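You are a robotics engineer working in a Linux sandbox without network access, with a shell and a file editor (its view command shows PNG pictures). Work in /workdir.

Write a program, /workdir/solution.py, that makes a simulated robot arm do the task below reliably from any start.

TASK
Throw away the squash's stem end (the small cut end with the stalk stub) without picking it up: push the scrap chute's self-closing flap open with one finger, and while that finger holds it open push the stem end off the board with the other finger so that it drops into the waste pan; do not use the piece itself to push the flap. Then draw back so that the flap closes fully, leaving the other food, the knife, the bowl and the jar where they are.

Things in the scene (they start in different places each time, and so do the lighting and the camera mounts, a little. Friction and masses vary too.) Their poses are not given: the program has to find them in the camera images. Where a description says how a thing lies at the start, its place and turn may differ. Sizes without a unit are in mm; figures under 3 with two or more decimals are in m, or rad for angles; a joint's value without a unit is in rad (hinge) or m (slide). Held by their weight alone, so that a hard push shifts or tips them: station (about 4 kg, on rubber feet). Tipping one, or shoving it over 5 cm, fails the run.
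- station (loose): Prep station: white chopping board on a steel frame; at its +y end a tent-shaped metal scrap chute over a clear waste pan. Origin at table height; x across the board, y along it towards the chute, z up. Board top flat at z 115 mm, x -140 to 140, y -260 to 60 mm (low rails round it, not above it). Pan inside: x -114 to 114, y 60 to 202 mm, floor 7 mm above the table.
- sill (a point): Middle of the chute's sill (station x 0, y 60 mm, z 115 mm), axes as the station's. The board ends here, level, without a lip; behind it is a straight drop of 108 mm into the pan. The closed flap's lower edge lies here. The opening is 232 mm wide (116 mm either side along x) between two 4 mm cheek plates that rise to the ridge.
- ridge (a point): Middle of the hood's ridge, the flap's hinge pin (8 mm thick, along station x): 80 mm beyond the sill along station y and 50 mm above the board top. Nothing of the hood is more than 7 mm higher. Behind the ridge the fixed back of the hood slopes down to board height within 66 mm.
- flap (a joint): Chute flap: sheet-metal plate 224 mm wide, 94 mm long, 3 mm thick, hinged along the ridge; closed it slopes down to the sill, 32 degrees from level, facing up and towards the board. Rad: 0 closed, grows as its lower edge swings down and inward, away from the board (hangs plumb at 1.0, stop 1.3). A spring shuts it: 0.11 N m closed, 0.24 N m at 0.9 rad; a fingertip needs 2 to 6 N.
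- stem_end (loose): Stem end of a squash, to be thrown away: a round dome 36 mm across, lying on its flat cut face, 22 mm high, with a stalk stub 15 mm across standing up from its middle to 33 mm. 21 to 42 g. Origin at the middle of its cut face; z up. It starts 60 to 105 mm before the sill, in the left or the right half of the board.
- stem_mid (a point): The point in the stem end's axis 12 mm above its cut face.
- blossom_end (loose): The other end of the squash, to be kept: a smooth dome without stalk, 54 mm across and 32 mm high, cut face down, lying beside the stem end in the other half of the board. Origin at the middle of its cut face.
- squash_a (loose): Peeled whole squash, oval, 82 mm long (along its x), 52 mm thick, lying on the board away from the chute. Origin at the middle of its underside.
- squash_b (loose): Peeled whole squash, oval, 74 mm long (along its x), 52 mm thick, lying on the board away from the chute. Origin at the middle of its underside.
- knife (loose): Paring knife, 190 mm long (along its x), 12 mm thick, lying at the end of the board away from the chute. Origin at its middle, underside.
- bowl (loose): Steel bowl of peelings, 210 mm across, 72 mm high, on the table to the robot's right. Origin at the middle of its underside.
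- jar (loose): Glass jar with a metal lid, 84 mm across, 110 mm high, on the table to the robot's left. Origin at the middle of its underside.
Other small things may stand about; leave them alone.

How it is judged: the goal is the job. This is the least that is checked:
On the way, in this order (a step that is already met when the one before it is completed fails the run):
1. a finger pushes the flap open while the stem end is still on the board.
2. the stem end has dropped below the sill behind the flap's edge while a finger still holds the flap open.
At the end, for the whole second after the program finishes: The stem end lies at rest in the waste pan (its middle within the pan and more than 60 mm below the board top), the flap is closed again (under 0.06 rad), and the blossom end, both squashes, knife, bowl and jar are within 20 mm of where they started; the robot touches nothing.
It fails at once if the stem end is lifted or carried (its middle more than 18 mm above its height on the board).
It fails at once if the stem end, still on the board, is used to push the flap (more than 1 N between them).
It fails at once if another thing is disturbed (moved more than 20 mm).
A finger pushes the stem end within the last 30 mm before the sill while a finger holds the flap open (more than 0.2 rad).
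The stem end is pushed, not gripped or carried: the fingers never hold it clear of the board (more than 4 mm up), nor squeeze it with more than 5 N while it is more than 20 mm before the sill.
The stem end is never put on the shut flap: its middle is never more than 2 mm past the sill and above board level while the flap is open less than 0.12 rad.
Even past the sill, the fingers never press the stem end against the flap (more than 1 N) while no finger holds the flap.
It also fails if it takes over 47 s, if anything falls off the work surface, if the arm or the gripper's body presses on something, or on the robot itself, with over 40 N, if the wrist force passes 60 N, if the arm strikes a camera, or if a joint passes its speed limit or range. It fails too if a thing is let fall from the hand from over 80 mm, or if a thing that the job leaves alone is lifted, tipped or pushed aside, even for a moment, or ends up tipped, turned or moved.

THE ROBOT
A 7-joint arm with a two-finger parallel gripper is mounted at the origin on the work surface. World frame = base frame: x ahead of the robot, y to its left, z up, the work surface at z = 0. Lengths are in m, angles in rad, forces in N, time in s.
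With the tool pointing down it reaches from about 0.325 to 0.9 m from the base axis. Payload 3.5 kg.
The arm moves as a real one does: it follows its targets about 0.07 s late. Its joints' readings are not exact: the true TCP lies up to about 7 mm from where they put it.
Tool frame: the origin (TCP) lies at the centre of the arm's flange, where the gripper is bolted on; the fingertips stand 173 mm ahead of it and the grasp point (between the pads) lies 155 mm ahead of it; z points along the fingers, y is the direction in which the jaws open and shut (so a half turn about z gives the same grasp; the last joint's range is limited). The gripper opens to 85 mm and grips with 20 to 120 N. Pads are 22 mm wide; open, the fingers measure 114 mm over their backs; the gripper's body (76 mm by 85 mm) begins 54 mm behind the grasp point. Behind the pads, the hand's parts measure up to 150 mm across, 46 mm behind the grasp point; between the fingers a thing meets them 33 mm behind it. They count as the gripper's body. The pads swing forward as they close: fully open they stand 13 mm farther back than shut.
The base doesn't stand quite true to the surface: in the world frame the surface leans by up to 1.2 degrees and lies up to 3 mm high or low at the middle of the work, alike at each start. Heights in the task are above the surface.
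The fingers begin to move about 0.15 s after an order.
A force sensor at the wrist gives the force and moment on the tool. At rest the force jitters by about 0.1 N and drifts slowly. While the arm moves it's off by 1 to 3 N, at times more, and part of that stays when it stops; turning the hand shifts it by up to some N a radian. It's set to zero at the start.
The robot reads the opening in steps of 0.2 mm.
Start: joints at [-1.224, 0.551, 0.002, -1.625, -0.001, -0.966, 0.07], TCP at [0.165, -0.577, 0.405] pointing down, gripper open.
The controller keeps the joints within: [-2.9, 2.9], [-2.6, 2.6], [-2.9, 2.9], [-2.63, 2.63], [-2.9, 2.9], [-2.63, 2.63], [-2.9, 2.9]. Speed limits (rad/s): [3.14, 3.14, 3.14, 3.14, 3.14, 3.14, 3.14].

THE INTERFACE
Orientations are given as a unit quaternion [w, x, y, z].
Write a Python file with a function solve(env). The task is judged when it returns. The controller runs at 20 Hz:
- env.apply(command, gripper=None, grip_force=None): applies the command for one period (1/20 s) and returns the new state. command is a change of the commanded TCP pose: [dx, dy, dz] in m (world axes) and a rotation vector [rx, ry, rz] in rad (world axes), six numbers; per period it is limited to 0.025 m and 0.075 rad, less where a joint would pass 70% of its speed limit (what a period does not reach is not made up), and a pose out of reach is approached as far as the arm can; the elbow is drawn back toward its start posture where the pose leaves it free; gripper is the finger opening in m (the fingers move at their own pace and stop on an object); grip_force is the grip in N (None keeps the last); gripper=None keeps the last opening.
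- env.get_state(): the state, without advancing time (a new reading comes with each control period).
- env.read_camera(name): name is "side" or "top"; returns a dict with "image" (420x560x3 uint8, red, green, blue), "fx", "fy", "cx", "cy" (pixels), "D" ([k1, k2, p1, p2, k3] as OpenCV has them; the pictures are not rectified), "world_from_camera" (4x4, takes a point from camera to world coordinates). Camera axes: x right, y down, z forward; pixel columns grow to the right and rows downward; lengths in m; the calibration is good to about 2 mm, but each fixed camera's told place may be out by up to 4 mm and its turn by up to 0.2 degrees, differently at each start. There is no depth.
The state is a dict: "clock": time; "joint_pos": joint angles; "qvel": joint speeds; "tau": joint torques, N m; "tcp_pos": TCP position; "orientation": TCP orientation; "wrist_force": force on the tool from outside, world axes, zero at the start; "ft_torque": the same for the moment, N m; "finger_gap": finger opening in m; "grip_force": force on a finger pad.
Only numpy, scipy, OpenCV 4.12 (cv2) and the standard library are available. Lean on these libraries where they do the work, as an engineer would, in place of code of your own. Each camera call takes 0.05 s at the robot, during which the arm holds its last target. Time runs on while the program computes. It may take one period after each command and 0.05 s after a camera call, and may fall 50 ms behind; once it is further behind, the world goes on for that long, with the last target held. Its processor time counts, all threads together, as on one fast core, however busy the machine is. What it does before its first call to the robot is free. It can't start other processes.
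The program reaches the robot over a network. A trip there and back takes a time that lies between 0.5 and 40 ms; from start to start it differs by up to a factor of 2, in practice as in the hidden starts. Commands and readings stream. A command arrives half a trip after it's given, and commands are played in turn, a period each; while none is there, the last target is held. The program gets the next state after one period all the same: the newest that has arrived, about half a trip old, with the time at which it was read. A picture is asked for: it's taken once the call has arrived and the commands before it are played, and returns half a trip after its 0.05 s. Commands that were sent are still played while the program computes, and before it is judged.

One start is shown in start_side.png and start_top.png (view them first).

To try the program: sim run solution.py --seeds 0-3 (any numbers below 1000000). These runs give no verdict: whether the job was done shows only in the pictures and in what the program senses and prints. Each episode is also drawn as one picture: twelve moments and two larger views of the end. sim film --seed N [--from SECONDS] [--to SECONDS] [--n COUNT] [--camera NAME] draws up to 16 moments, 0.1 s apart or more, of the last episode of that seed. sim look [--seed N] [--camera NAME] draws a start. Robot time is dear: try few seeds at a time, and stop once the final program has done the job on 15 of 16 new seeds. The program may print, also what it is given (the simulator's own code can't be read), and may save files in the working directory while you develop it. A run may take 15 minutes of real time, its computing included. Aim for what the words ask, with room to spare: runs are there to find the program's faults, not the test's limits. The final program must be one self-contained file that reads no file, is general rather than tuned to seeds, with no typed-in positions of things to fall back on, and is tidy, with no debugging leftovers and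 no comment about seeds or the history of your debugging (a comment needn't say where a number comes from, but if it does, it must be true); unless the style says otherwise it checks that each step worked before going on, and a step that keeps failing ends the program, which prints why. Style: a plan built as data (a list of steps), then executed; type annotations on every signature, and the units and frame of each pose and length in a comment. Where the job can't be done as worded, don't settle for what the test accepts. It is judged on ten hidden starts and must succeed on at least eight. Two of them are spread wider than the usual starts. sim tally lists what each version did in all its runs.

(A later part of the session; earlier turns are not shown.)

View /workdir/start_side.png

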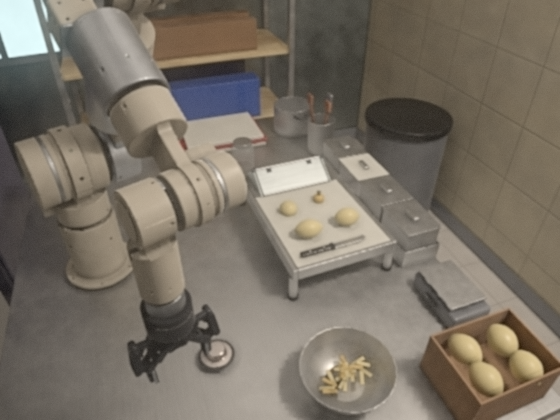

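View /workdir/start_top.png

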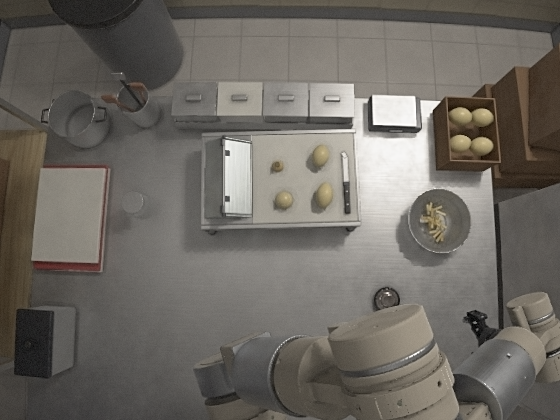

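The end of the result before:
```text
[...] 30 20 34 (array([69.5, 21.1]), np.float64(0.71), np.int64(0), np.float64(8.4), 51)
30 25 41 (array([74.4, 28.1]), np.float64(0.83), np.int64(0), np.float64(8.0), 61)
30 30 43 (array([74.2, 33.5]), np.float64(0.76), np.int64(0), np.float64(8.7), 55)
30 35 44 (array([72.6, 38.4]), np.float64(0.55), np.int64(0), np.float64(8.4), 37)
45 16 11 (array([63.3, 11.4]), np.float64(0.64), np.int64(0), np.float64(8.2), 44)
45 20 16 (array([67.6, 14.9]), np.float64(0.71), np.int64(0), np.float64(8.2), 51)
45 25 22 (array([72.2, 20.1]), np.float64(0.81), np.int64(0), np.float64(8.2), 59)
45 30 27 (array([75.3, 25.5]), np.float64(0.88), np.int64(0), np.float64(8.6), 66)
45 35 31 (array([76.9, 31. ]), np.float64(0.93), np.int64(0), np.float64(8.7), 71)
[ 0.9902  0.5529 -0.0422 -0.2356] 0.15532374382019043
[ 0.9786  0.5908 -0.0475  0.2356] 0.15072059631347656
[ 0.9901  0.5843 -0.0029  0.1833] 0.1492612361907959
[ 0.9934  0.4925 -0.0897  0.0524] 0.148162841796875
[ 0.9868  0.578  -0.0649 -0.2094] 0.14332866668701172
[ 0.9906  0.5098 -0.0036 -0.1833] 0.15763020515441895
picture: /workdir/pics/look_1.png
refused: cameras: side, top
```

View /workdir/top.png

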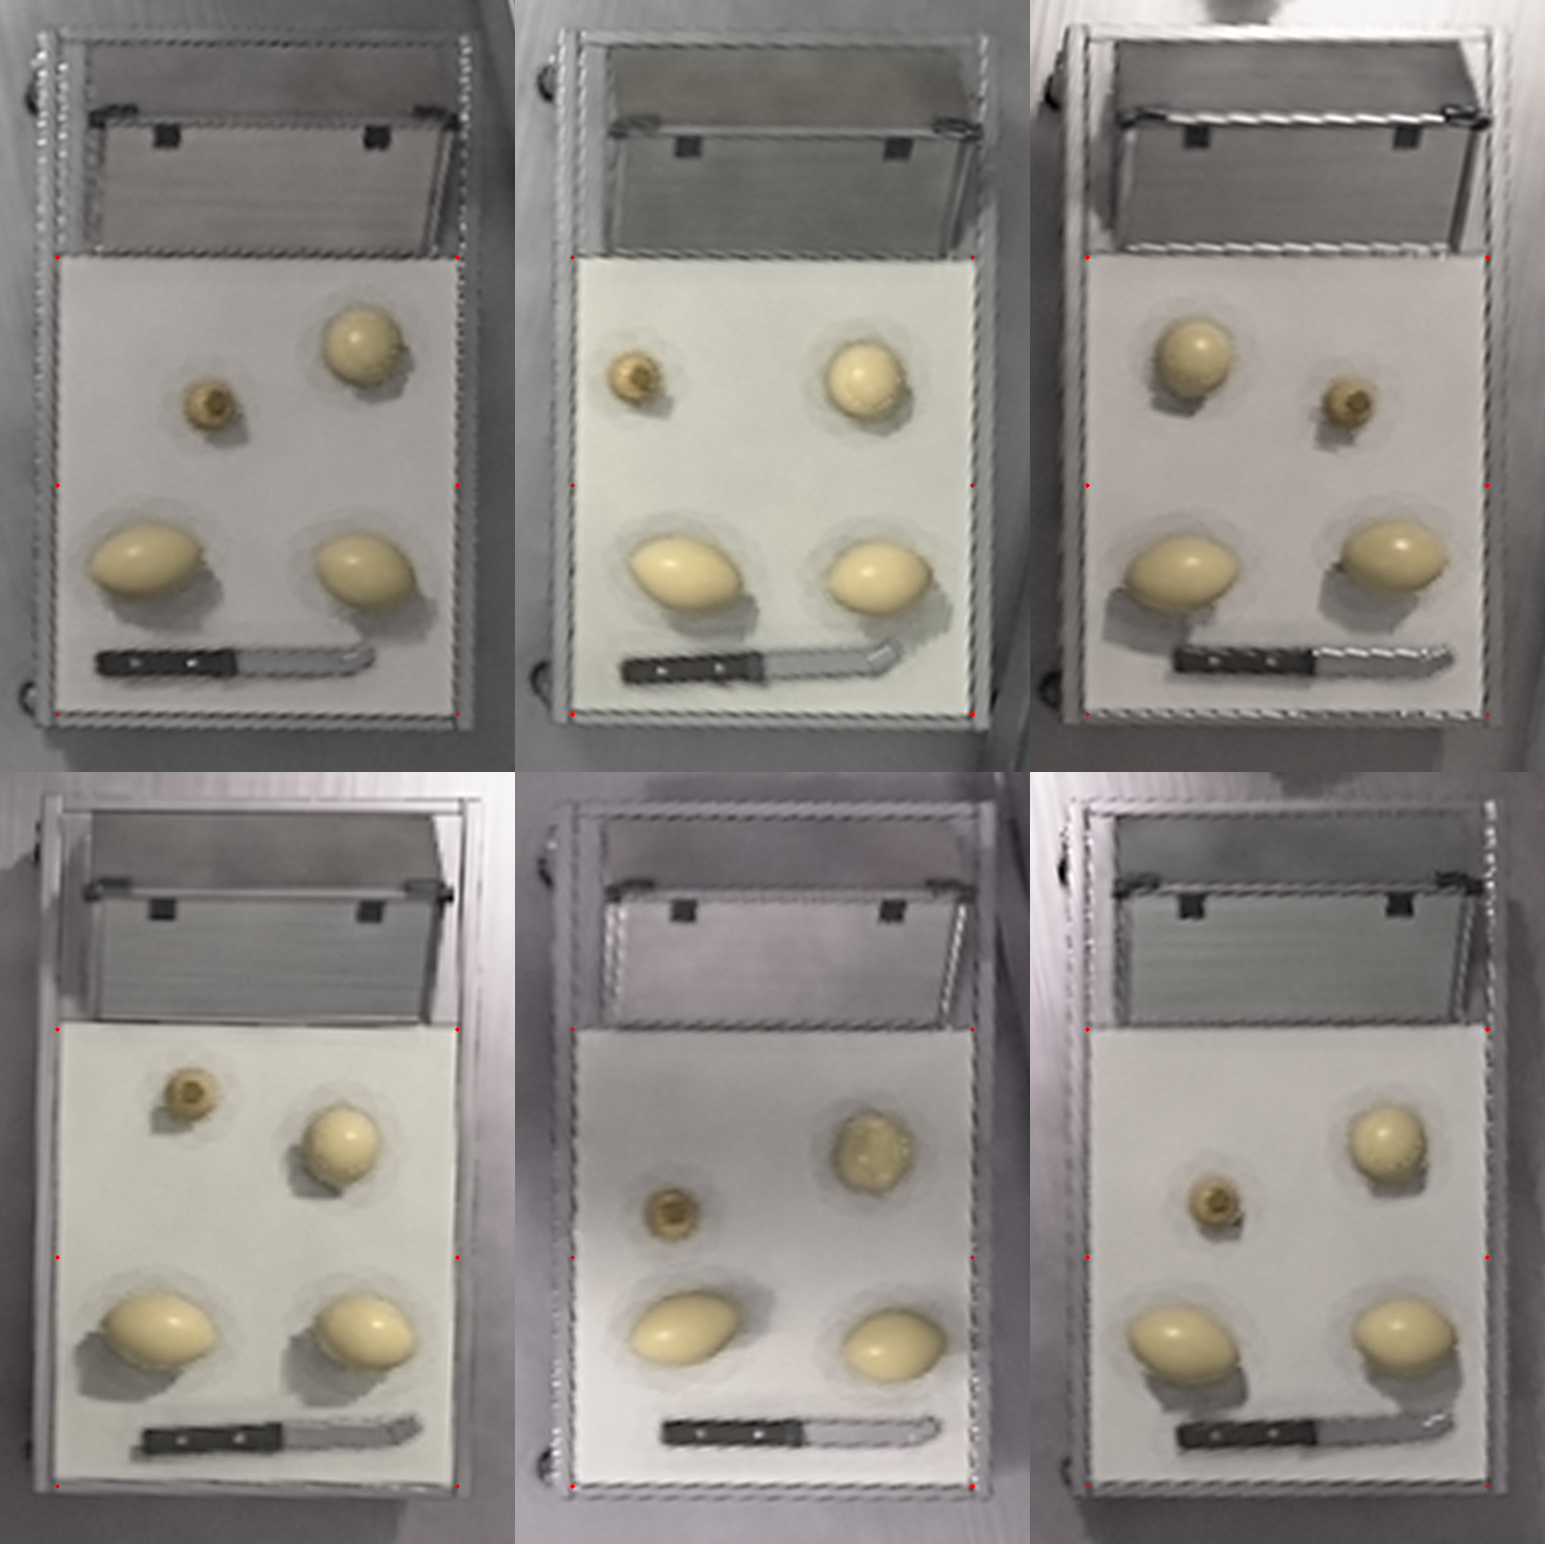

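```bash
cd /workdir; (sed '/^if __name__/,$d' perc.py; cat <<'E'
from scipy.spatial.transform import Rotation as R
import pickle
def solve(env):
    cam=env.read_camera('top');b=coarse(cam);F=fr(*b[1:]);F[:3,3]+=F[:3,1]*.16
    s=env.get_state();log=[]
    rot=lambda s:R.from_quat(np.roll(s['orientation'],-1))
    G=dict(p=s['tcp_pos'].copy(),r=rot(s),s=s,tag='')
    Rd=R.from_matrix(F[:3,:3]@np.diag([1,-1,-1]))
    def send(p,r,g=None,extra=np.zeros(6)):
        G['s']=env.apply(np.r_[p-G['p'],(r*G['r'].inv()).as_rotvec()]+extra,gripper=g,grip_force=20);G['p']=p;G['r']=r
        s=G['s'];log.append((G['tag'],s['clock'],F[:3,:3].T@(p-F[:3,3])-[0,0,.173],F[:3,:3].T@(s['tcp_pos']-p),(rot(s)*r.inv()).as_rotvec(),F[:3,:3].T@s['wrist_force'],F[:3,:3].T@s['ft_torque'],s['finger_gap']))
    def move(l,T,g=None):
        p=F[:3,:3]@(np.array(l)+[0,0,.173])+F[:3,3];p0,r0=G['p'],G['r'];dr=(Rd*r0.inv()).as_rotvec();n=int(T*20)
        for i in range(1,n+1):
            t=i/n;t=t*t*(3-2*t);send(p0+(p-p0)*t,R.from_rotvec(dr*t)*r0,g)
        for i in range(5):send(p,Rd)
    def settle():
        for i in range(10):
            s=G['s'];send(G['p'],G['r'],None,.25*np.r_[G['p']-s['tcp_pos'],(G['r']*rot(s).inv()).as_rotvec()])
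    def probe(d,L,th,v=.01):
        d=F[:3,:3]@np.array(d,float);f0=G['s']['wrist_force']
        for i in range(int(L/v*20)):
            send(G['p']+d*v/20,Rd)
            if -(G['s']['wrist_force']-f0)@d>th:break
        for i in range(6):send(G['p'],Rd)
    G['tag']='go';move([0,-.025,.12],3,0);move([0,-.025,.015],1.3);settle()
    G['tag']='z';probe([0,0,-1],.03,3)
    G['tag']='go';move([0,-.025,.06],.7);move([0,.04,.06],.7);move([0,.04,.045],.5);settle()
    G['tag']='y';probe([0,0,-1],.025,5)
    G['tag']='go';move([0,.04,.07],.7);move([-.15,.04,.07],1.2);move([-.15,.04,.018],.8);settle()
    G['tag']='x';probe([1,0,0],.035,2.5)
    G['tag']='go';move([-.15,.04,.018],.5);move([-.15,.04,.1],1,.085)
    pickle.dump(log,open('data/log.pkl','wb'))
E
) > t1.py; sim run t1.py --seeds 0; python3 - <<'E'
import pickle,numpy as np
np.set_printoptions(suppress=True,linewidth=200,formatter={'float':lambda x:'%6.1f'%x})
for i,l in enumerate(pickle.load(open('/workdir/data/log.pkl','rb'))):
    if (l[0]!='go') or i%4==0: print('%2s %5.2f'%l[:2],l[2]*1e3,l[3]*1e3,l[4]*1e3,l[5],l[6]*10,round(l[7]*1e3,1))
E
```

```text
seed 0: ran (21.98 s, 0.16 s of it while the program computed)
  peaks (forces smoothed over 0.04 s; joint_speed as a share of its limit): {'wrist_N': 11.3, 'joint_speed': 0.24}
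seed 0 drawn, picture: /workdir/pics/film_7_0.png
1 run
go  0.27 [-251.9 -768.0  109.5] [  -0.1   -0.5   -0.1] [   0.1   -0.0   -0.7] [   0.2    0.0   -0.2] [   0.1   -0.1   -0.0] 85.4
go  0.47 [-247.2 -754.0  109.7] [  -2.8   -9.0    2.2] [  -5.0   -1.3  -12.4] [  -0.2   -0.5   -0.3] [  -0.3    0.1    0.0] 75.5
go  0.67 [-236.8 -723.5  110.1] [  -4.7  -14.9    6.1] [ -11.7   -3.2  -19.5] [  -0.4   -0.1    0.2] [  -0.2    0.2   -0.1] 46.6
go  0.87 [-221.8 -679.0  110.8] [  -6.4  -19.8    6.9] [ -12.8   -4.1  -26.2] [  -0.4   -0.7   -0.7] [  -0.1    0.1    0.0] 14.9
go  1.07 [-202.9 -623.4  111.6] [  -8.7  -24.1    7.4] [ -13.1   -5.2  -34.5] [  -1.0    0.7   -0.2] [  -0.1    0.3   -0.0] 0.0
go  1.27 [-181.1 -559.1  112.5] [  -9.7  -27.1    7.8] [ -13.1   -7.0  -38.8] [  -1.0   -0.1   -0.3] [  -0.1    0.3    0.0] 0.0
go  1.47 [-157.3 -488.9  113.5] [ -10.6  -29.2    8.1] [ -12.8   -8.9  -41.6] [  -0.7   -0.3   -0.5] [   0.0    0.4    0.1] 0.0
go  1.67 [-132.4 -415.4  114.5] [ -11.0  -30.3    8.4] [ -12.1  -10.8  -42.8] [  -0.4   -0.7   -0.1] [   0.1    0.4    0.1] 0.0
go  1.87 [-107.2 -341.2  115.5] [ -11.1  -30.4    8.5] [ -11.1  -12.7  -42.3] [  -0.8   -0.4   -0.2] [   0.1    0.6    0.1] 0.0
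go  2.07 [ -82.7 -269.0  116.6] [ -11.3  -29.4    8.7] [ -10.0  -14.8  -40.2] [  -1.1   -0.9   -0.5] [  -0.1    0.5    0.1] 0.0
go  2.27 [ -59.8 -201.5  117.5] [ -10.5  -27.4    8.6] [  -8.3  -15.3  -36.8] [  -1.8   -0.1    0.3] [  -0.0    0.6    0.1] 0.0
go  2.47 [ -39.4 -141.2  118.4] [  -9.3  -24.3    8.3] [  -6.8  -15.3  -32.1] [  -1.8   -0.4   -0.1] [  -0.0    0.6    0.1] 0.0
go  2.67 [ -22.3  -90.8  119.1] [  -7.8  -20.1    8.0] [  -5.6  -15.0  -26.0] [  -1.8   -0.6   -0.5] [  -0.0    0.6    0.2] 0.0
go  2.87 [  -9.5  -53.0  119.6] [  -6.0  -14.9    7.6] [  -4.7  -14.6  -18.5] [  -1.7   -1.2   -0.1] [  -0.0    0.7    0.2] 0.0
go  3.07 [  -1.8  -30.4  119.9] [  -3.1   -8.4    7.2] [  -4.2  -14.0  -10.0] [  -1.8   -0.6   -0.2] [  -0.1    0.6    0.2] 0.0
go  3.27 [   0.0  -25.0  120.0] [  -0.3   -1.5    7.0] [  -4.8  -14.0    1.1] [  -1.7   -0.8   -0.0] [   0.0    0.6    0.2] 0.0
go  3.47 [   0.0  -25.0  120.0] [  -0.2   -2.5    7.5] [  -5.0  -14.0   -1.4] [  -2.3   -1.3   -0.3] [  -0.4    0.8    0.2] 0.0
go  3.67 [   0.0  -25.0  113.3] [  -0.0   -2.0   12.0] [  -4.6  -14.5   -1.2] [  -2.4   -1.4   -0.1] [  -0.4    1.0    0.2] 0.0
go  3.87 [   0.0  -25.0   96.3] [   0.2   -1.7   14.8] [  -4.2  -14.1   -0.9] [  -1.9   -1.1   -0.3] [  -0.3    0.9    0.1] 0.0
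go  4.07 [   0.0  -25.0   73.5] [   0.0   -1.7   15.9] [  -4.2  -13.2   -0.7] [  -2.0   -1.4    0.5] [  -0.3    0.8    0.2] 0.0
go  4.27 [   0.0  -25.0   49.6] [  -0.0   -1.7   15.7] [  -4.2  -13.0   -0.7] [  -1.7   -1.6   -0.1] [  -0.3    0.7    0.1] 0.0
go  4.47 [   0.0  -25.0   29.2] [  -0.0   -1.7   13.8] [  -4.3  -12.8   -0.7] [  -2.1   -0.8   -0.7] [  -0.3    0.7    0.2] 0.0
go  4.67 [   0.0  -25.0   16.8] [  -0.1   -1.7   10.2] [  -4.3  -12.8   -0.7] [  -2.0   -1.6   -0.8] [  -0.2    0.9    0.2] 0.0
go  4.87 [   0.0  -25.0   15.0] [  -0.4   -1.9    6.7] [  -4.4  -12.4   -0.7] [  -2.1   -1.4   -0.4] [  -0.4    0.8    0.2] 0.0
go  5.07 [   0.0  -25.0   15.0] [  -0.1   -1.8    7.7] [  -4.0  -14.9   -0.7] [  -2.0   -1.4   -0.3] [  -0.3    0.7    0.2] 0.0
go  5.27 [   0.0  -25.0   15.0] [  -0.1   -0.2    0.6] [  -0.6   -1.5   -0.2] [  -1.7   -1.6   -0.5] [  -0.3    0.7    0.1] 0.0
go  5.47 [   0.0  -25.0   15.0] [   0.0   -0.1   -1.1] [  -0.3    2.3   -0.2] [  -2.1   -1.3   -0.1] [  -0.3    0.6    0.2] 0.0
 z  5.57 [   0.0  -25.0   14.5] [   0.1    0.0    0.6] [  -0.1    0.1   -0.0] [  -2.1   -1.5   -0.1] [  -0.3    0.6    0.2] 0.0
 z  5.62 [   0.0  -25.0   14.0] [   0.1    0.1    1.5] [  -0.0   -0.8    0.1] [  -2.1   -1.1    0.2] [  -0.2    0.6    0.1] 0.0
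 z  5.67 [   0.0  -25.0   13.5] [  -0.0    0.1    1.9] [  -0.1   -0.6    0.2] [  -1.9   -1.2   -0.0] [  -0.3    0.6    0.1] 0.0
 z  5.72 [   0.0  -25.0   13.0] [  -0.1   -0.0    2.1] [  -0.1   -0.5    0.1] [  -2.0   -1.4   -0.1] [  -0.4    0.8    0.2] 0.0
 z  5.77 [   0.0  -25.0   12.5] [  -0.1    0.0    2.1] [  -0.0   -0.9    0.1] [  -1.8   -1.3   -0.1] [  -0.3    0.6    0.2] 0.0
 z  5.82 [   0.0  -25.0   12.0] [  -0.1    0.0    1.9] [  -0.0   -0.7    0.2] [  -2.0   -1.2   -0.2] [  -0.3    0.7    0.2] 0.0
 z  5.87 [   0.0  -25.0   11.5] [  -0.1    0.0    1.7] [   0.0   -0.5    0.1] [  -1.9   -1.3   -0.1] [  -0.3    0.6    0.1] 0.0
 z  5.92 [   0.0  -25.0   11.0] [  -0.0    0.0    1.6] [   0.0   -0.4    0.1] [  -1.8   -1.3   -0.1] [  -0.3    0.6    0.2] 0.0
 z  5.97 [   0.0  -25.0   10.5] [  -0.0    0.0    1.5] [   0.0   -0.4    0.1] [  -1.8   -1.3    0.1] [  -0.3    0.6    0.1] 0.0
 z  6.02 [   0.0  -25.0   10.0] [  -0.0    0.0    1.5] [   0.0   -0.4    0.1] [  -2.1   -1.1   -0.1] [  -0.3    0.6    0.1] 0.0
 z  6.07 [   0.0  -25.0    9.5] [   0.0    0.0    1.5] [   0.0   -0.5    0.1] [  -2.1   -1.0   -0.0] [  -0.2    0.6    0.2] 0.0
 z  6.12 [   0.0  -25.0    9.0] [   0.0    0.1    1.5] [   0.0   -0.5    0.1] [  -2.1   -1.1   -0.3] [  -0.2    0.7    0.3] 0.0
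 z  6.17 [   0.0  -25.0    8.5] [   0.0    0.1    1.4] [   0.0   -0.5    0.1] [  -2.2   -1.2   -0.1] [  -0.3    0.7    0.2] 0.0
 z  6.22 [   0.0  -25.0    8.0] [   0.0    0.1    1.4] [   0.0   -0.6    0.1] [  -2.0   -1.5   -0.2] [  -0.3    0.6    0.2] 0.0
 z  6.27 [   0.0  -25.0    7.5] [   0.0    0.1    1.4] [   0.1   -0.6    0.1] [  -2.1   -1.4   -0.3] [  -0.3    0.7    0.1] 0.0
 z  6.32 [   0.0  -25.0    7.0] [   0.0    0.1    1.4] [   0.1   -0.6    0.1] [  -2.1   -1.3   -0.1] [  -0.3    0.7    0.2] 0.0
 z  6.37 [   0.0  -25.0    6.5] [   0.0    0.1    1.4] [   0.1   -0.6    0.1] [  -2.0   -1.3   -0.2] [  -0.3    0.6    0.1] 0.0
 z  6.42 [   0.0  -25.0    6.0] [   0.0    0.1    1.4] [   0.1   -0.6    0.1] [  -2.2   -1.2   -0.3] [  -0.3    0.6    0.1] 0.0
 z  6.47 [   0.0  -25.0    5.5] [   0.0    0.1    1.4] [   0.1   -0.6    0.1] [  -2.2   -1.3   -0.1] [  -0.3    0.6    0.2] 0.0
 z  6.52 [   0.0  -25.0    5.0] [   0.0    0.1    1.4] [   0.1   -0.6    0.1] [  -2.2   -1.4   -0.2] [  -0.3    0.7    0.2] 0.0
 z  6.57 [   0.0  -25.0    4.5] [   0.0    0.1    1.4] [   0.1   -0.6    0.1] [  -2.2   -1.5   -0.3] [  -0.3    0.7    0.2] 0.0
 z  6.62 [   0.0  -25.0    4.0] [   0.0    0.1    1.4] [   0.1   -0.6    0.1] [  -2.1   -1.1   -0.1] [  -0.2    0.7    0.2] 0.0
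 z  6.67 [   0.0  -25.0    3.5] [   0.0    0.1    1.4] [   0.1   -0.6    0.1] [  -1.9   -1.2   -0.2] [  -0.3    0.7    0.2] 0.0
 z  6.72 [   0.0  -25.0    3.0] [   0.0    0.1    1.4] [   0.1   -0.6    0.1] [  -2.0   -1.2   -0.1] [  -0.3    0.7    0.2] 0.0
 z  6.77 [   0.0  -25.0    2.5] [   0.0    0.1    1.4] [   0.1   -0.7    0.1] [  -2.1   -1.2   -0.3] [  -0.3    0.7    0.1] 0.0
 z  6.82 [   0.0  -25.0    2.0] [   0.0    0.1    1.4] [   0.1   -0.7    0.1] [  -2.1   -1.2   -0.3] [  -0.3    0.7    0.2] 0.0
 z  6.87 [   0.0  -25.0    1.5] [   0.0    0.1    1.4] [   0.1   -0.7    0.1] [  -2.2   -1.1   -0.1] [  -0.3    0.8    0.2] 0.0
 z  6.92 [   0.0  -25.0    1.0] [   0.0    0.1    1.4] [   0.1   -0.7    0.1] [  -2.3   -1.2   -0.0] [  -0.2    0.7    0.2] 0.0
 z  6.97 [   0.0  -25.0    0.5] [   0.0    0.1    1.4] [   0.1   -0.7    0.1] [  -2.2   -1.2   -0.1] [  -0.3    0.7    0.1] 0.0
 z  7.02 [   0.0  -25.0    0.0] [   0.0    0.1    1.4] [   0.1   -0.7    0.1] [  -2.2   -1.2   -0.2] [  -0.2    0.7    0.2] 0.0
 z  7.07 [   0.0  -25.0   -0.5] [   0.0    0.1    1.4] [   0.1   -0.7    0.1] [  -2.2   -1.3   -0.1] [  -0.4    0.8    0.2] 0.0
 z  7.12 [   0.0  -25.0   -1.0] [   0.1    0.1    1.8] [  -0.0   -0.5    0.1] [  -3.8   -1.1    4.9] [  -0.2    4.0    0.2] 0.0
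 z  7.17 [   0.0  -25.0   -1.0] [   0.1    0.1    1.7] [  -0.1   -0.6    0.2] [  -5.0   -1.0   11.1] [   0.1    6.0    0.2] 0.0
 z  7.22 [   0.0  -25.0   -1.0] [   0.1    0.1    1.7] [  -0.2   -0.6    0.1] [  -5.4   -0.9   11.5] [   0.5    6.9    0.2] 0.0
 z  7.27 [   0.0  -25.0   -1.0] [   0.1    0.1    1.7] [  -0.2   -0.6    0.1] [  -5.4   -1.1   10.8] [  -0.0    6.8    0.2] 0.0
 z  7.32 [   0.0  -25.0   -1.0] [   0.1    0.1    1.7] [  -0.1   -0.8    0.1] [  -5.1   -1.2    9.8] [  -0.0    6.4    0.2] 0.0
 z  7.37 [   0.0  -25.0   -1.0] [   0.0    0.1    1.7] [  -0.1   -0.8    0.1] [  -5.1   -1.1    9.8] [  -0.1    6.5    0.2] 0.0
 z  7.42 [   0.0  -25.0   -1.0] [   0.0    0.1    1.7] [  -0.1   -0.8    0.1] [  -5.2   -1.2    9.8] [  -0.2    6.5    0.2] 0.0
go  7.47 [   0.0  -25.0   -0.1] [   0.0    0.1    0.8] [  -0.1   -0.9    0.1] [  -5.2   -1.4    9.9] [  -0.3    6.8    0.2] 0.0
go  7.67 [   0.0  -25.0   16.8] [  -0.4   -0.1  -10.0] [  -0.4    3.2   -0.0] [  -2.7   -1.3   -1.4] [  -0.3    0.8    0.2] 0.0
go  7.87 [   0.0  -25.0   42.2] [   0.2    0.1   -8.3] [   0.3   -2.4   -0.0] [  -1.8   -1.1    0.3] [  -0.3    0.6    0.2] 0.0
go  8.07 [   0.0  -25.0   59.1] [   0.2    0.1   -2.3] [   0.6   -3.7    0.0] [  -2.4   -0.9    0.3] [  -0.3    0.7    0.1] 0.0
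go  8.27 [   0.0  -25.0   60.0] [  -0.0    0.0    1.2] [   0.3   -1.4   -0.0] [  -2.2   -1.3   -0.5] [  -0.4    0.8    0.1] 0.0
go  8.47 [   0.0  -21.4   60.0] [  -0.1   -3.5    0.3] [  -0.3    0.4   -0.2] [  -2.3   -1.7   -0.1] [  -0.6    0.7    0.2] 0.0
go  8.67 [   0.0    0.6   60.0] [   0.2  -10.9    0.9] [  -0.2   -0.7   -2.5] [  -1.9   -2.1   -0.6] [  -0.7    0.6    0.2] 0.0
go  8.87 [  -0.0   27.1   60.0] [  -0.2   -8.8    0.4] [   0.7   -0.3    0.7] [  -2.4   -1.1   -0.7] [  -0.2    0.6    0.2] 0.0
go  9.07 [  -0.0   40.0   60.0] [  -0.3   -1.0    0.2] [   0.7   -0.3    2.2] [  -2.3   -1.0   -0.2] [   0.1    0.7    0.1] 0.0
go  9.27 [  -0.0   40.0   60.0] [  -0.1    0.5    0.3] [   0.1   -0.0    0.8] [  -1.7   -1.5    0.0] [  -0.5    0.6    0.2] 0.0
go  9.47 [  -0.0   40.0   56.8] [   0.2   -0.2    3.6] [  -0.8   -0.6    0.3] [  -2.3   -1.7   -0.1] [  -0.6    0.8    0.1] 0.0
go  9.67 [  -0.0   40.0   48.2] [   0.4   -0.4    4.2] [  -0.2   -0.8   -0.5] [  -2.0   -1.7    0.2] [  -0.4    0.7    0.2] 0.0
go  9.87 [  -0.0   40.0   45.0] [   0.0   -0.2    0.1] [  -0.5    1.0   -0.1] [  -2.1   -1.3   -0.4] [  -0.3    0.6    0.1] 0.0
go 10.07 [  -0.0   40.0   45.0] [  -0.1   -0.1    0.1] [  -0.4    0.5    0.1] [  -2.1   -1.3   -0.2] [  -0.3    0.8    0.2] 0.0
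go 10.27 [  -0.0   40.0   45.0] [  -0.1   -0.0    0.2] [  -0.0   -0.0    0.1] [  -2.0   -1.2   -0.2] [  -0.3    0.6    0.1] 0.0
go 10.47 [  -0.0   40.0   45.0] [   0.1    0.1    0.5] [   0.3   -1.0   -0.0] [  -1.9   -1.1    0.0] [  -0.3    0.6    0.2] 0.0
 y 10.62 [  -0.0   40.0   44.5] [   0.2    0.1    1.0] [   0.3   -1.0   -0.0] [  -2.0   -1.2    0.1] [  -0.4    0.6    0.1] 0.0
 y 10.67 [  -0.0   40.0   44.0] [   0.2    0.1    1.2] [   0.3   -0.9   -0.0] [  -1.9   -1.3    0.2] [  -0.3    0.7    0.2] 0.0
 y 10.72 [  -0.0   40.0   43.5] [   0.3    0.2    1.2] [   0.4   -1.1   -0.0] [  -1.9   -1.3    0.3] [  -0.3    0.6    0.2] 0.0
 y 10.77 [  -0.0   40.0   43.0] [   0.4    0.2    1.1] [   0.4   -1.1   -0.0] [  -2.3   -1.3    0.1] [  -0.3    0.7    0.1] 0.0
 y 10.82 [  -0.0   40.0   42.5] [   0.5    0.3    1.0] [   0.4   -1.1   -0.0] [  -2.1   -1.4   -0.1] [  -0.3    0.6    0.2] 0.0
 y 10.87 [  -0.0   40.0   42.0] [   0.5    0.3    1.0] [   0.4   -1.1   -0.0] [  -2.1   -1.3    0.0] [  -0.3    0.6    0.2] 0.0
 y 10.92 [  -0.0   40.0   41.5] [   0.5    0.3    0.9] [   0.3   -0.9   -0.0] [  -1.9   -1.2   -0.1] [  -0.3    0.7    0.2] 0.0
 y 10.97 [  -0.0   40.0   41.0] [   0.4    0.2    0.8] [   0.2   -0.5   -0.0] [  -2.0   -1.1   -0.2] [  -0.3    0.7    0.2] 0.0
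 y 11.02 [  -0.0   40.0   40.5] [   0.3    0.2    0.7] [   0.2   -0.4   -0.0] [  -1.9   -1.3   -0.2] [  -0.4    0.7    0.2] 0.0
 y 11.07 [  -0.0   40.0   40.0] [   0.3    0.2    0.7] [   0.1   -0.3   -0.0] [  -2.0   -1.2   -0.3] [  -0.3    0.7    0.2] 0.0
 y 11.12 [  -0.0   40.0   39.5] [   0.3    0.2    0.7] [   0.1   -0.3   -0.0] [  -2.2   -1.5   -0.3] [  -0.3    0.7    0.1] 0.0
 y 11.17 [  -0.0   40.0   39.0] [   0.2    0.1    0.7] [   0.1   -0.2   -0.0] [  -2.4   -1.3   -0.3] [  -0.3    0.7    0.2] 0.0
 y 11.22 [  -0.0   40.0   38.5] [   0.2    0.1    0.7] [   0.1   -0.2   -0.0] [  -2.4   -1.2   -0.6] [  -0.4    0.7    0.2] 0.0
 y 11.27 [  -0.0   40.0   38.0] [   0.2    0.1    0.7] [   0.1   -0.2   -0.0] [  -2.2   -1.3   -0.2] [  -0.4    0.8    0.2] 0.0
 y 11.32 [  -0.0   40.0   37.5] [   0.2    0.1    0.6] [   0.1   -0.1   -0.0] [  -2.3   -1.5   -0.3] [  -0.3    0.7    0.2] 0.0
 y 11.37 [  -0.0   40.0   37.0] [   0.2    0.1    0.6] [   0.1   -0.1   -0.0] [  -2.3   -1.4   -0.2] [  -0.4    0.7    0.2] 0.0
 y 11.42 [  -0.0   40.0   36.5] [   0.2    0.1    0.6] [   0.1   -0.1   -0.0] [  -2.1   -1.5   -0.4] [  -0.4    0.7    0.2] 0.0
 y 11.47 [  -0.0   40.0   36.0] [   0.2    0.1    0.6] [   0.1   -0.1   -0.0] [  -2.2   -1.3   -0.4] [  -0.3    0.6    0.2] 0.0
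 y 11.52 [  -0.0   40.0   35.5] [   0.2    0.1    0.6] [   0.1   -0.1   -0.0] [  -2.1   -1.3   -0.3] [  -0.3    0.7    0.1] 0.0
 y 11.57 [  -0.0   40.0   35.0] [   0.2    0.2    0.8] [   0.1   -0.2    0.0] [  -2.9   -0.9    3.7] [   0.3    2.4    0.2] 0.0
 y 11.62 [  -0.0   40.0   34.5] [   0.2    0.2    1.2] [   0.2   -0.4    0.1] [  -3.5   -1.1    4.4] [   0.5    3.3    0.3] -0.0
 y 11.67 [  -0.0   40.0   34.0] [   0.2    0.3    1.2] [   0.4   -0.6    0.1] [  -3.5   -0.7    4.8] [   1.5    3.6    0.3] 0.0
 y 11.72 [  -0.0   40.0   33.5] [   0.2    0.5    1.2] [   0.8   -0.9    0.3] [  -3.3   -0.4    4.6] [   1.6    3.1    0.2] 0.0
 y 11.77 [  -0.0   40.0   33.0] [   0.2    0.6    1.2] [   0.7   -1.1    0.4] [  -3.0   -0.5    5.0] [   1.9    2.7    0.3] 0.0
 y 11.82 [  -0.0   40.0   33.0] [   0.3    0.4    0.6] [   0.5   -1.2    0.3] [  -2.7   -0.5    4.7] [   1.6    2.0    0.2] 0.0
 y 11.87 [  -0.0   40.0   33.0] [   0.4    0.3    0.1] [   0.3   -1.0    0.1] [  -2.5   -0.6    4.7] [   1.7    1.2    0.2] 0.0
 y 11.92 [  -0.0   40.0   33.0] [   0.4    0.2   -0.1] [   0.1   -0.9    0.0] [  -2.1   -0.4    4.8] [   2.0    1.1    0.2] 0.0
 y 11.97 [  -0.0   40.0   33.0] [   0.4    0.2    0.0] [   0.1   -0.9    0.1] [  -2.2   -0.5    4.7] [   1.3    1.2    0.1] 0.0
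 y 12.02 [  -0.0   40.0   33.0] [   0.4    0.1    0.0] [   0.2   -0.9   -0.1] [  -2.2   -0.5    4.8] [   1.6    1.3    0.2] 0.0
 y 12.07 [  -0.0   40.0   33.0] [   0.4    0.1   -0.0] [   0.2   -0.9   -0.1] [  -1.9   -0.5    4.7] [   1.6    0.9    0.2] 0.0
go 12.27 [  -0.0   40.0   40.3] [   0.2   -0.4   -6.0] [  -1.0    0.9   -0.2] [   0.5   -1.8    2.1] [  -1.7   -5.2    0.0] -0.0
go 12.47 [  -0.0   40.0   55.4] [  -0.2   -0.5   -6.9] [  -0.8    1.8   -0.9] [  -2.3   -0.9    0.1] [  -0.5    0.5    0.2] 0.0
go 12.67 [  -0.0   40.0   68.0] [   0.1   -0.3   -3.3] [  -0.1   -1.1   -0.9] [  -2.2   -1.8   -0.1] [  -0.5    0.5    0.2] 0.0
go 12.87 [  -0.0   40.0   70.0] [  -0.0    0.4    0.5] [   0.5   -1.1    0.1] [  -1.9   -1.2    0.1] [  -0.3    0.5    0.2] 0.0
go 13.07 [  -0.8   40.0   70.0] [   0.7    0.1    0.0] [   0.2   -0.0   -0.2] [  -1.8   -1.2   -0.2] [  -0.3    0.6    0.2] 0.0
go 13.27 [ -16.8   40.0   70.0] [   9.2   -0.1   -1.5] [  -0.3    1.9   -0.1] [  -2.1   -1.0   -0.6] [  -0.4    0.4    0.2] 0.0
go 13.47 [ -47.5   40.0   70.0] [  13.1    0.0   -0.0] [   0.0    0.1    0.3] [  -2.3   -1.1    0.4] [  -0.3    0.5    0.2] 0.0
go 13.67 [ -84.4   40.0   70.0] [  14.3    0.3    0.6] [   0.4   -0.4    0.9] [  -1.8   -1.2   -0.1] [  -0.3    0.6    0.2] 0.0
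go 13.87 [-119.2   40.0   70.0] [  12.3    0.3    1.1] [   0.7   -1.0    1.5] [  -2.7   -1.4   -0.0] [  -0.2    0.8    0.2] 0.0
go 14.07 [-143.6   40.0   70.0] [   7.2    0.4    1.3] [   1.1   -1.6    1.8] [  -2.4   -0.7    0.3] [  -0.3    0.9    0.1] 0.0
go 14.27 [-150.0   40.0   70.0] [   0.1    0.3    0.5] [   0.6   -0.6    1.4] [  -2.7   -1.5   -0.2] [  -0.3    1.1    0.2] 0.0
go 14.47 [-150.0   40.0   70.0] [   0.3   -0.4   -0.1] [  -0.0   -0.1   -1.2] [  -1.9   -1.3   -0.1] [  -0.3    0.6    0.1] 0.0
go 14.67 [-150.0   40.0   61.9] [   1.0    0.4    5.6] [   1.5   -3.2   -0.6] [  -1.7   -1.0    0.6] [  -0.1    0.4    0.2] 0.0
go 14.87 [-150.0   40.0   44.0] [   0.3    0.2    7.1] [   0.1   -0.1   -0.1] [  -2.3   -1.6   -0.7] [  -0.4    0.6    0.2] 0.0
go 15.07 [-150.0   40.0   26.1] [   0.1    0.2    5.4] [  -0.9    1.1    0.2] [  -2.3   -1.1    0.1] [  -0.3    0.7    0.2] 0.0
go 15.27 [-150.0   40.0   18.0] [   0.0    0.0    0.5] [  -1.2    1.5    0.0] [  -2.0   -1.3   -0.6] [  -0.3    0.7    0.1] 0.0
go 15.47 [-150.0   40.0   18.0] [  -0.0    0.2   -0.5] [   0.1    0.7    0.4] [  -2.1   -1.3   -0.4] [  -0.3    0.7    0.2] 0.0
go 15.67 [-150.0   40.0   18.0] [   0.1   -0.3   -0.2] [  -0.0    0.1   -0.6] [  -1.8   -1.3   -0.4] [  -0.4    0.6    0.1] 0.0
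go 15.87 [-150.0   40.0   18.0] [   0.1    0.3    0.3] [   0.5   -1.2    0.4] [  -2.0   -1.0   -0.2] [  -0.2    0.6    0.2] 0.0
 x 16.07 [-149.5   40.0   18.0] [  -0.5    0.1    0.4] [   0.2   -0.4    0.2] [  -1.9   -1.2   -0.2] [  -0.2    0.7    0.1] 0.0
 x 16.12 [-149.0   40.0   18.0] [  -1.0    0.0    0.3] [  -0.0    0.0    0.3] [  -2.2   -1.2   -0.2] [  -0.4    0.7    0.1] 0.0
 x 16.17 [-148.5   40.0   18.0] [  -1.1    0.2    0.2] [  -0.1    0.2    0.7] [  -2.1   -1.3   -0.2] [  -0.3    0.7    0.2] 0.0
 x 16.22 [-148.0   40.0   18.0] [  -1.2    0.5    0.2] [  -0.1    0.2    1.3] [  -2.1   -1.2   -0.2] [  -0.2    0.7    0.2] 0.0
 x 16.27 [-147.5   40.0   18.0] [  -1.2    0.6    0.1] [  -0.1    0.3    1.5] [  -2.0   -1.3   -0.0] [  -0.2    0.7    0.2] 0.0
 x 16.32 [-147.0   40.0   18.0] [  -1.1    0.5   -0.0] [  -0.3    0.5    1.3] [  -2.1   -1.2   -0.2] [  -0.3    0.6    0.2] 0.0
 x 16.37 [-146.5   40.0   18.0] [  -1.1    0.4   -0.1] [  -0.4    0.7    1.1] [  -2.1   -1.5   -0.1] [  -0.4    0.8    0.2] 0.0
 x 16.42 [-146.0   40.0   18.0] [  -1.1    0.3   -0.1] [  -0.5    0.7    0.9] [  -2.2   -1.5   -0.1] [  -0.3    0.6    0.2] 0.0
 x 16.47 [-145.5   40.0   18.0] [  -1.0    0.3   -0.1] [  -0.5    0.8    0.7] [  -2.2   -1.3   -0.2] [  -0.3    0.6    0.2] 0.0
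 x 16.52 [-145.0   40.0   18.0] [  -1.0    0.2   -0.1] [  -0.5    0.8    0.6] [  -2.1   -1.0   -0.1] [  -0.2    0.6    0.2] 0.0
 x 16.57 [-144.5   40.0   18.0] [  -0.9    0.1   -0.1] [  -0.5    0.8    0.4] [  -2.0   -1.1   -0.2] [  -0.3    0.7    0.2] 0.0
 x 16.62 [-144.0   40.0   18.0] [  -0.9    0.1   -0.1] [  -0.5    0.8    0.3] [  -2.1   -1.3   -0.2] [  -0.3    0.6    0.2] 0.0
 x 16.67 [-143.5   40.0   18.0] [  -0.9    0.1   -0.1] [  -0.5    0.9    0.3] [  -2.2   -1.1   -0.1] [  -0.3    0.6    0.1] 0.0
 x 16.72 [-143.0   40.0   18.0] [  -0.9    0.0   -0.1] [  -0.5    0.9    0.2] [  -2.3   -0.9   -0.2] [  -0.3    0.7    0.1] 0.0
 x 16.77 [-142.5   40.0   18.0] [  -0.9    0.0   -0.1] [  -0.5    0.9    0.2] [  -2.2   -1.2   -0.3] [  -0.3    0.7    0.2] 0.0
 x 16.82 [-142.0   40.0   18.0] [  -0.9    0.0   -0.1] [  -0.5    0.9    0.1] [  -2.0   -1.1   -0.3] [  -0.3    0.7    0.2] 0.0
 x 16.87 [-141.5   40.0   18.0] [  -0.9    0.0   -0.1] [  -0.5    0.9    0.1] [  -2.0   -1.2   -0.2] [  -0.3    0.6    0.2] 0.0
 x 16.92 [-141.0   40.0   18.0] [  -0.9   -0.0   -0.1] [  -0.5    0.9    0.1] [  -2.0   -1.3   -0.3] [  -0.3    0.6    0.1] 0.0
 x 16.97 [-140.5   40.0   18.0] [  -0.9   -0.0   -0.1] [  -0.5    0.9    0.1] [  -2.1   -1.5   -0.3] [  -0.3    0.7    0.2] 0.0
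 x 17.02 [-140.0   40.0   18.0] [  -0.9   -0.0   -0.1] [  -0.5    0.9    0.1] [  -2.0   -1.3   -0.1] [  -0.3    0.6    0.2] 0.0
 x 17.07 [-139.5   40.0   18.0] [  -0.9   -0.0   -0.1] [  -0.5    0.9    0.1] [  -2.0   -1.4   -0.1] [  -0.3    0.6    0.2] 0.0
 x 17.12 [-139.0   40.0   18.0] [  -0.9   -0.0   -0.1] [  -0.5    0.9    0.1] [  -2.0   -1.1    0.1] [  -0.3    0.6    0.2] 0.0
 x 17.17 [-138.5   40.0   18.0] [  -0.9   -0.0   -0.1] [  -0.5    0.9    0.1] [  -2.1   -1.2    0.0] [  -0.3    0.7    0.2] 0.0
 x 17.22 [-138.0   40.0   18.0] [  -0.9   -0.0   -0.1] [  -0.5    0.9    0.1] [  -2.1   -1.3   -0.2] [  -0.3    0.7    0.2] 0.0
 x 17.27 [-137.5   40.0   18.0] [  -0.9   -0.0   -0.1] [  -0.5    0.9    0.1] [  -2.1   -1.3   -0.2] [  -0.4    0.7    0.2] 0.0
 x 17.32 [-137.0   40.0   18.0] [  -0.9   -0.0   -0.1] [  -0.5    0.9    0.1] [  -2.1   -1.3   -0.2] [  -0.3    0.7    0.2] 0.0
 x 17.37 [-136.5   40.0   18.0] [  -0.9   -0.0   -0.1] [  -0.5    0.9    0.1] [  -2.1   -1.4   -0.3] [  -0.3    0.7    0.1] 0.0
 x 17.42 [-136.0   40.0   18.0] [  -0.9   -0.0   -0.1] [  -0.5    0.9    0.1] [  -2.1   -1.4   -0.5] [  -0.4    0.7    0.2] 0.0
 x 17.47 [-135.5   40.0   18.0] [  -0.9   -0.0   -0.1] [  -0.5    0.9    0.0] [  -2.0   -1.5   -0.3] [  -0.4    0.6    0.2] 0.0
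 x 17.52 [-135.0   40.0   18.0] [  -0.9   -0.0   -0.1] [  -0.5    0.9   -0.0] [  -2.1   -1.3   -0.5] [  -0.5    0.7    0.2] 0.0
 x 17.57 [-134.5   40.0   18.0] [  -0.9   -0.0   -0.1] [  -0.5    0.9   -0.0] [  -2.3   -1.2   -0.8] [  -0.4    0.7    0.1] 0.0
 x 17.62 [-134.0   40.0   18.0] [  -0.9   -0.0   -0.1] [  -0.5    0.9   -0.1] [  -2.1   -1.3   -0.5] [  -0.3    0.7    0.2] 0.0
 x 17.67 [-133.5   40.0   18.0] [  -0.9   -0.1   -0.1] [  -0.5    0.9   -0.2] [  -2.4   -1.4   -0.3] [  -0.3    0.7    0.2] 0.0
 x 17.72 [-133.0   40.0   18.0] [  -0.9   -0.1   -0.1] [  -0.5    0.9   -0.2] [  -2.6   -1.1   -0.3] [  -0.3    0.8    0.2] 0.0
 x 17.77 [-132.5   40.0   18.0] [  -0.9   -0.1   -0.1] [  -0.5    0.9   -0.3] [  -2.4   -1.3   -0.3] [  -0.3    0.7    0.2] 0.0
 x 17.82 [-132.0   40.0   18.0] [  -0.8   -0.1   -0.1] [  -0.5    0.9   -0.4] [  -2.3   -1.3   -0.2] [  -0.3    0.8    0.2] 0.0
 x 17.87 [-131.5   40.0   18.0] [  -0.8   -0.1   -0.1] [  -0.5    0.9   -0.5] [  -2.2   -1.1   -0.3] [  -0.2    0.7    0.2] 0.0
 x 17.92 [-131.0   40.0   18.0] [  -0.8   -0.1   -0.1] [  -0.5    0.9   -0.6] [  -2.2   -1.0   -0.2] [  -0.2    0.6    0.2] 0.0
 x 17.97 [-130.5   40.0   18.0] [  -0.8   -0.2   -0.1] [  -0.4    0.9   -0.7] [  -2.2   -1.1   -0.1] [  -0.3    0.6    0.2] 0.0
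 x 18.02 [-130.0   40.0   18.0] [  -0.8   -0.2   -0.1] [  -0.4    0.9   -0.8] [  -2.3   -1.2   -0.3] [  -0.3    0.6    0.2] 0.0
 x 18.07 [-129.5   40.0   18.0] [  -0.8   -0.2   -0.1] [  -0.4    0.9   -1.0] [  -2.1   -0.9   -0.0] [  -0.3    0.7    0.2] 0.0
 x 18.12 [-129.0   40.0   18.0] [  -0.8   -0.3   -0.1] [  -0.4    0.9   -1.1] [  -2.0   -1.1   -0.1] [  -0.3    0.7    0.2] 0.0
 x 18.17 [-128.5   40.0   18.0] [  -0.8   -0.3   -0.1] [  -0.4    0.9   -1.2] [  -2.0   -1.1   -0.2] [  -0.2    0.7    0.2] 0.0
 x 18.22 [-128.0   40.0   18.0] [  -0.8   -0.3   -0.1] [  -0.5    0.9   -1.2] [  -2.2   -1.5   -0.2] [  -0.3    0.6    0.2] 0.0
 x 18.27 [-127.5   40.0   18.0] [  -0.8   -0.4   -0.1] [  -0.6    1.2   -1.2] [  -3.6   -0.8    0.1] [   0.8    3.0    0.3] 0.0
 x 18.32 [-127.0   40.0   18.0] [  -1.2   -0.3   -0.1] [  -0.8    2.2   -0.8] [  -4.2   -1.2    1.7] [  -0.2    4.8    0.3] 0.0
 x 18.37 [-126.5   40.0   18.0] [  -1.5   -0.2   -0.1] [  -0.8    3.1   -0.7] [  -6.0   -1.0    3.7] [   0.6    7.9    0.4] 0.0
 x 18.42 [-126.5   40.0   18.0] [  -1.3   -0.2   -0.1] [  -0.9    4.1   -0.5] [  -7.7   -1.0    5.2] [   0.5   10.9    0.4] 0.0
 x 18.47 [-126.5   40.0   18.0] [  -1.2   -0.2   -0.2] [  -1.0    4.7   -0.4] [  -8.9   -0.8    6.8] [   0.8   13.6    0.4] 0.0
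 x 18.52 [-126.5   40.0   18.0] [  -1.2   -0.1   -0.2] [  -1.1    4.8   -0.2] [  -8.6   -1.1    6.5] [   0.4   12.8    0.4] 0.0
 x 18.57 [-126.5   40.0   18.0] [  -1.2   -0.1   -0.2] [  -1.1    4.8   -0.1] [  -8.8   -0.9    6.6] [   0.6   13.2    0.4] 0.0
 x 18.62 [-126.5   40.0   18.0] [  -1.2   -0.1   -0.2] [  -1.1    4.8    0.0] [  -8.7   -1.1    6.5] [   0.5   13.0    0.4] 0.0
 x 18.67 [-126.5   40.0   18.0] [  -1.2   -0.1   -0.2] [  -1.1    4.8    0.1] [  -8.8   -1.0    6.4] [   0.6   13.0    0.4] 0.0
go 18.87 [-134.8   40.0   18.0] [   5.9    0.2   -0.7] [  -0.8    0.5    0.6] [  -1.3   -0.9   -0.4] [  -0.3   -0.0    0.2] 0.0
go 19.07 [-147.6   40.0   18.0] [   4.4   -0.1   -0.2] [  -0.9    1.2    0.9] [  -2.6   -1.6   -0.3] [  -0.4    0.8    0.1] 0.0
go 19.27 [-150.0   40.0   18.0] [  -0.5    0.3    0.3] [  -0.3    0.5    1.6] [  -2.5   -1.1   -0.2] [  -0.2    0.9    0.2] 0.0
go 19.47 [-150.0   40.0   18.6] [  -0.3    0.0   -0.5] [  -0.4    0.5    0.2] [  -2.3   -1.3   -0.3] [  -0.3    0.7    0.2] 0.0
go 19.67 [-150.0   40.0   30.8] [  -0.3   -0.4   -7.7] [  -1.3    3.6   -1.4] [  -2.2   -1.1   -1.0] [  -0.3    0.6    0.3] 10.8
go 19.87 [-150.0   40.0   52.9] [  -0.1   -0.2   -9.0] [   0.0    0.6   -0.8] [  -2.4   -1.9   -0.8] [  -0.3    0.6    0.2] 40.7
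go 20.07 [-150.0   40.0   76.9] [  -0.1   -0.1   -8.3] [   0.3   -0.4   -0.2] [  -1.8   -1.2   -0.7] [  -0.3    0.7    0.2] 70.1
go 20.27 [-150.0   40.0   95.0] [  -0.1   -0.0   -5.2] [   0.3   -0.5   -0.0] [  -1.9   -1.7    0.2] [  -0.3    0.7    0.1] 85.0
go 20.47 [-150.0   40.0  100.0] [  -0.1    0.0    0.2] [   0.2   -0.5    0.1] [  -2.0   -1.3    0.2] [  -0.3    0.5    0.1] 85.0
go 20.67 [-150.0   40.0  100.0] [  -0.1   -0.0   -0.1] [  -0.5    0.9   -0.1] [  -1.8   -1.1   -0.3] [  -0.2    0.6    0.2] 85.0
```

View /workdir/pics/film_7_0.png

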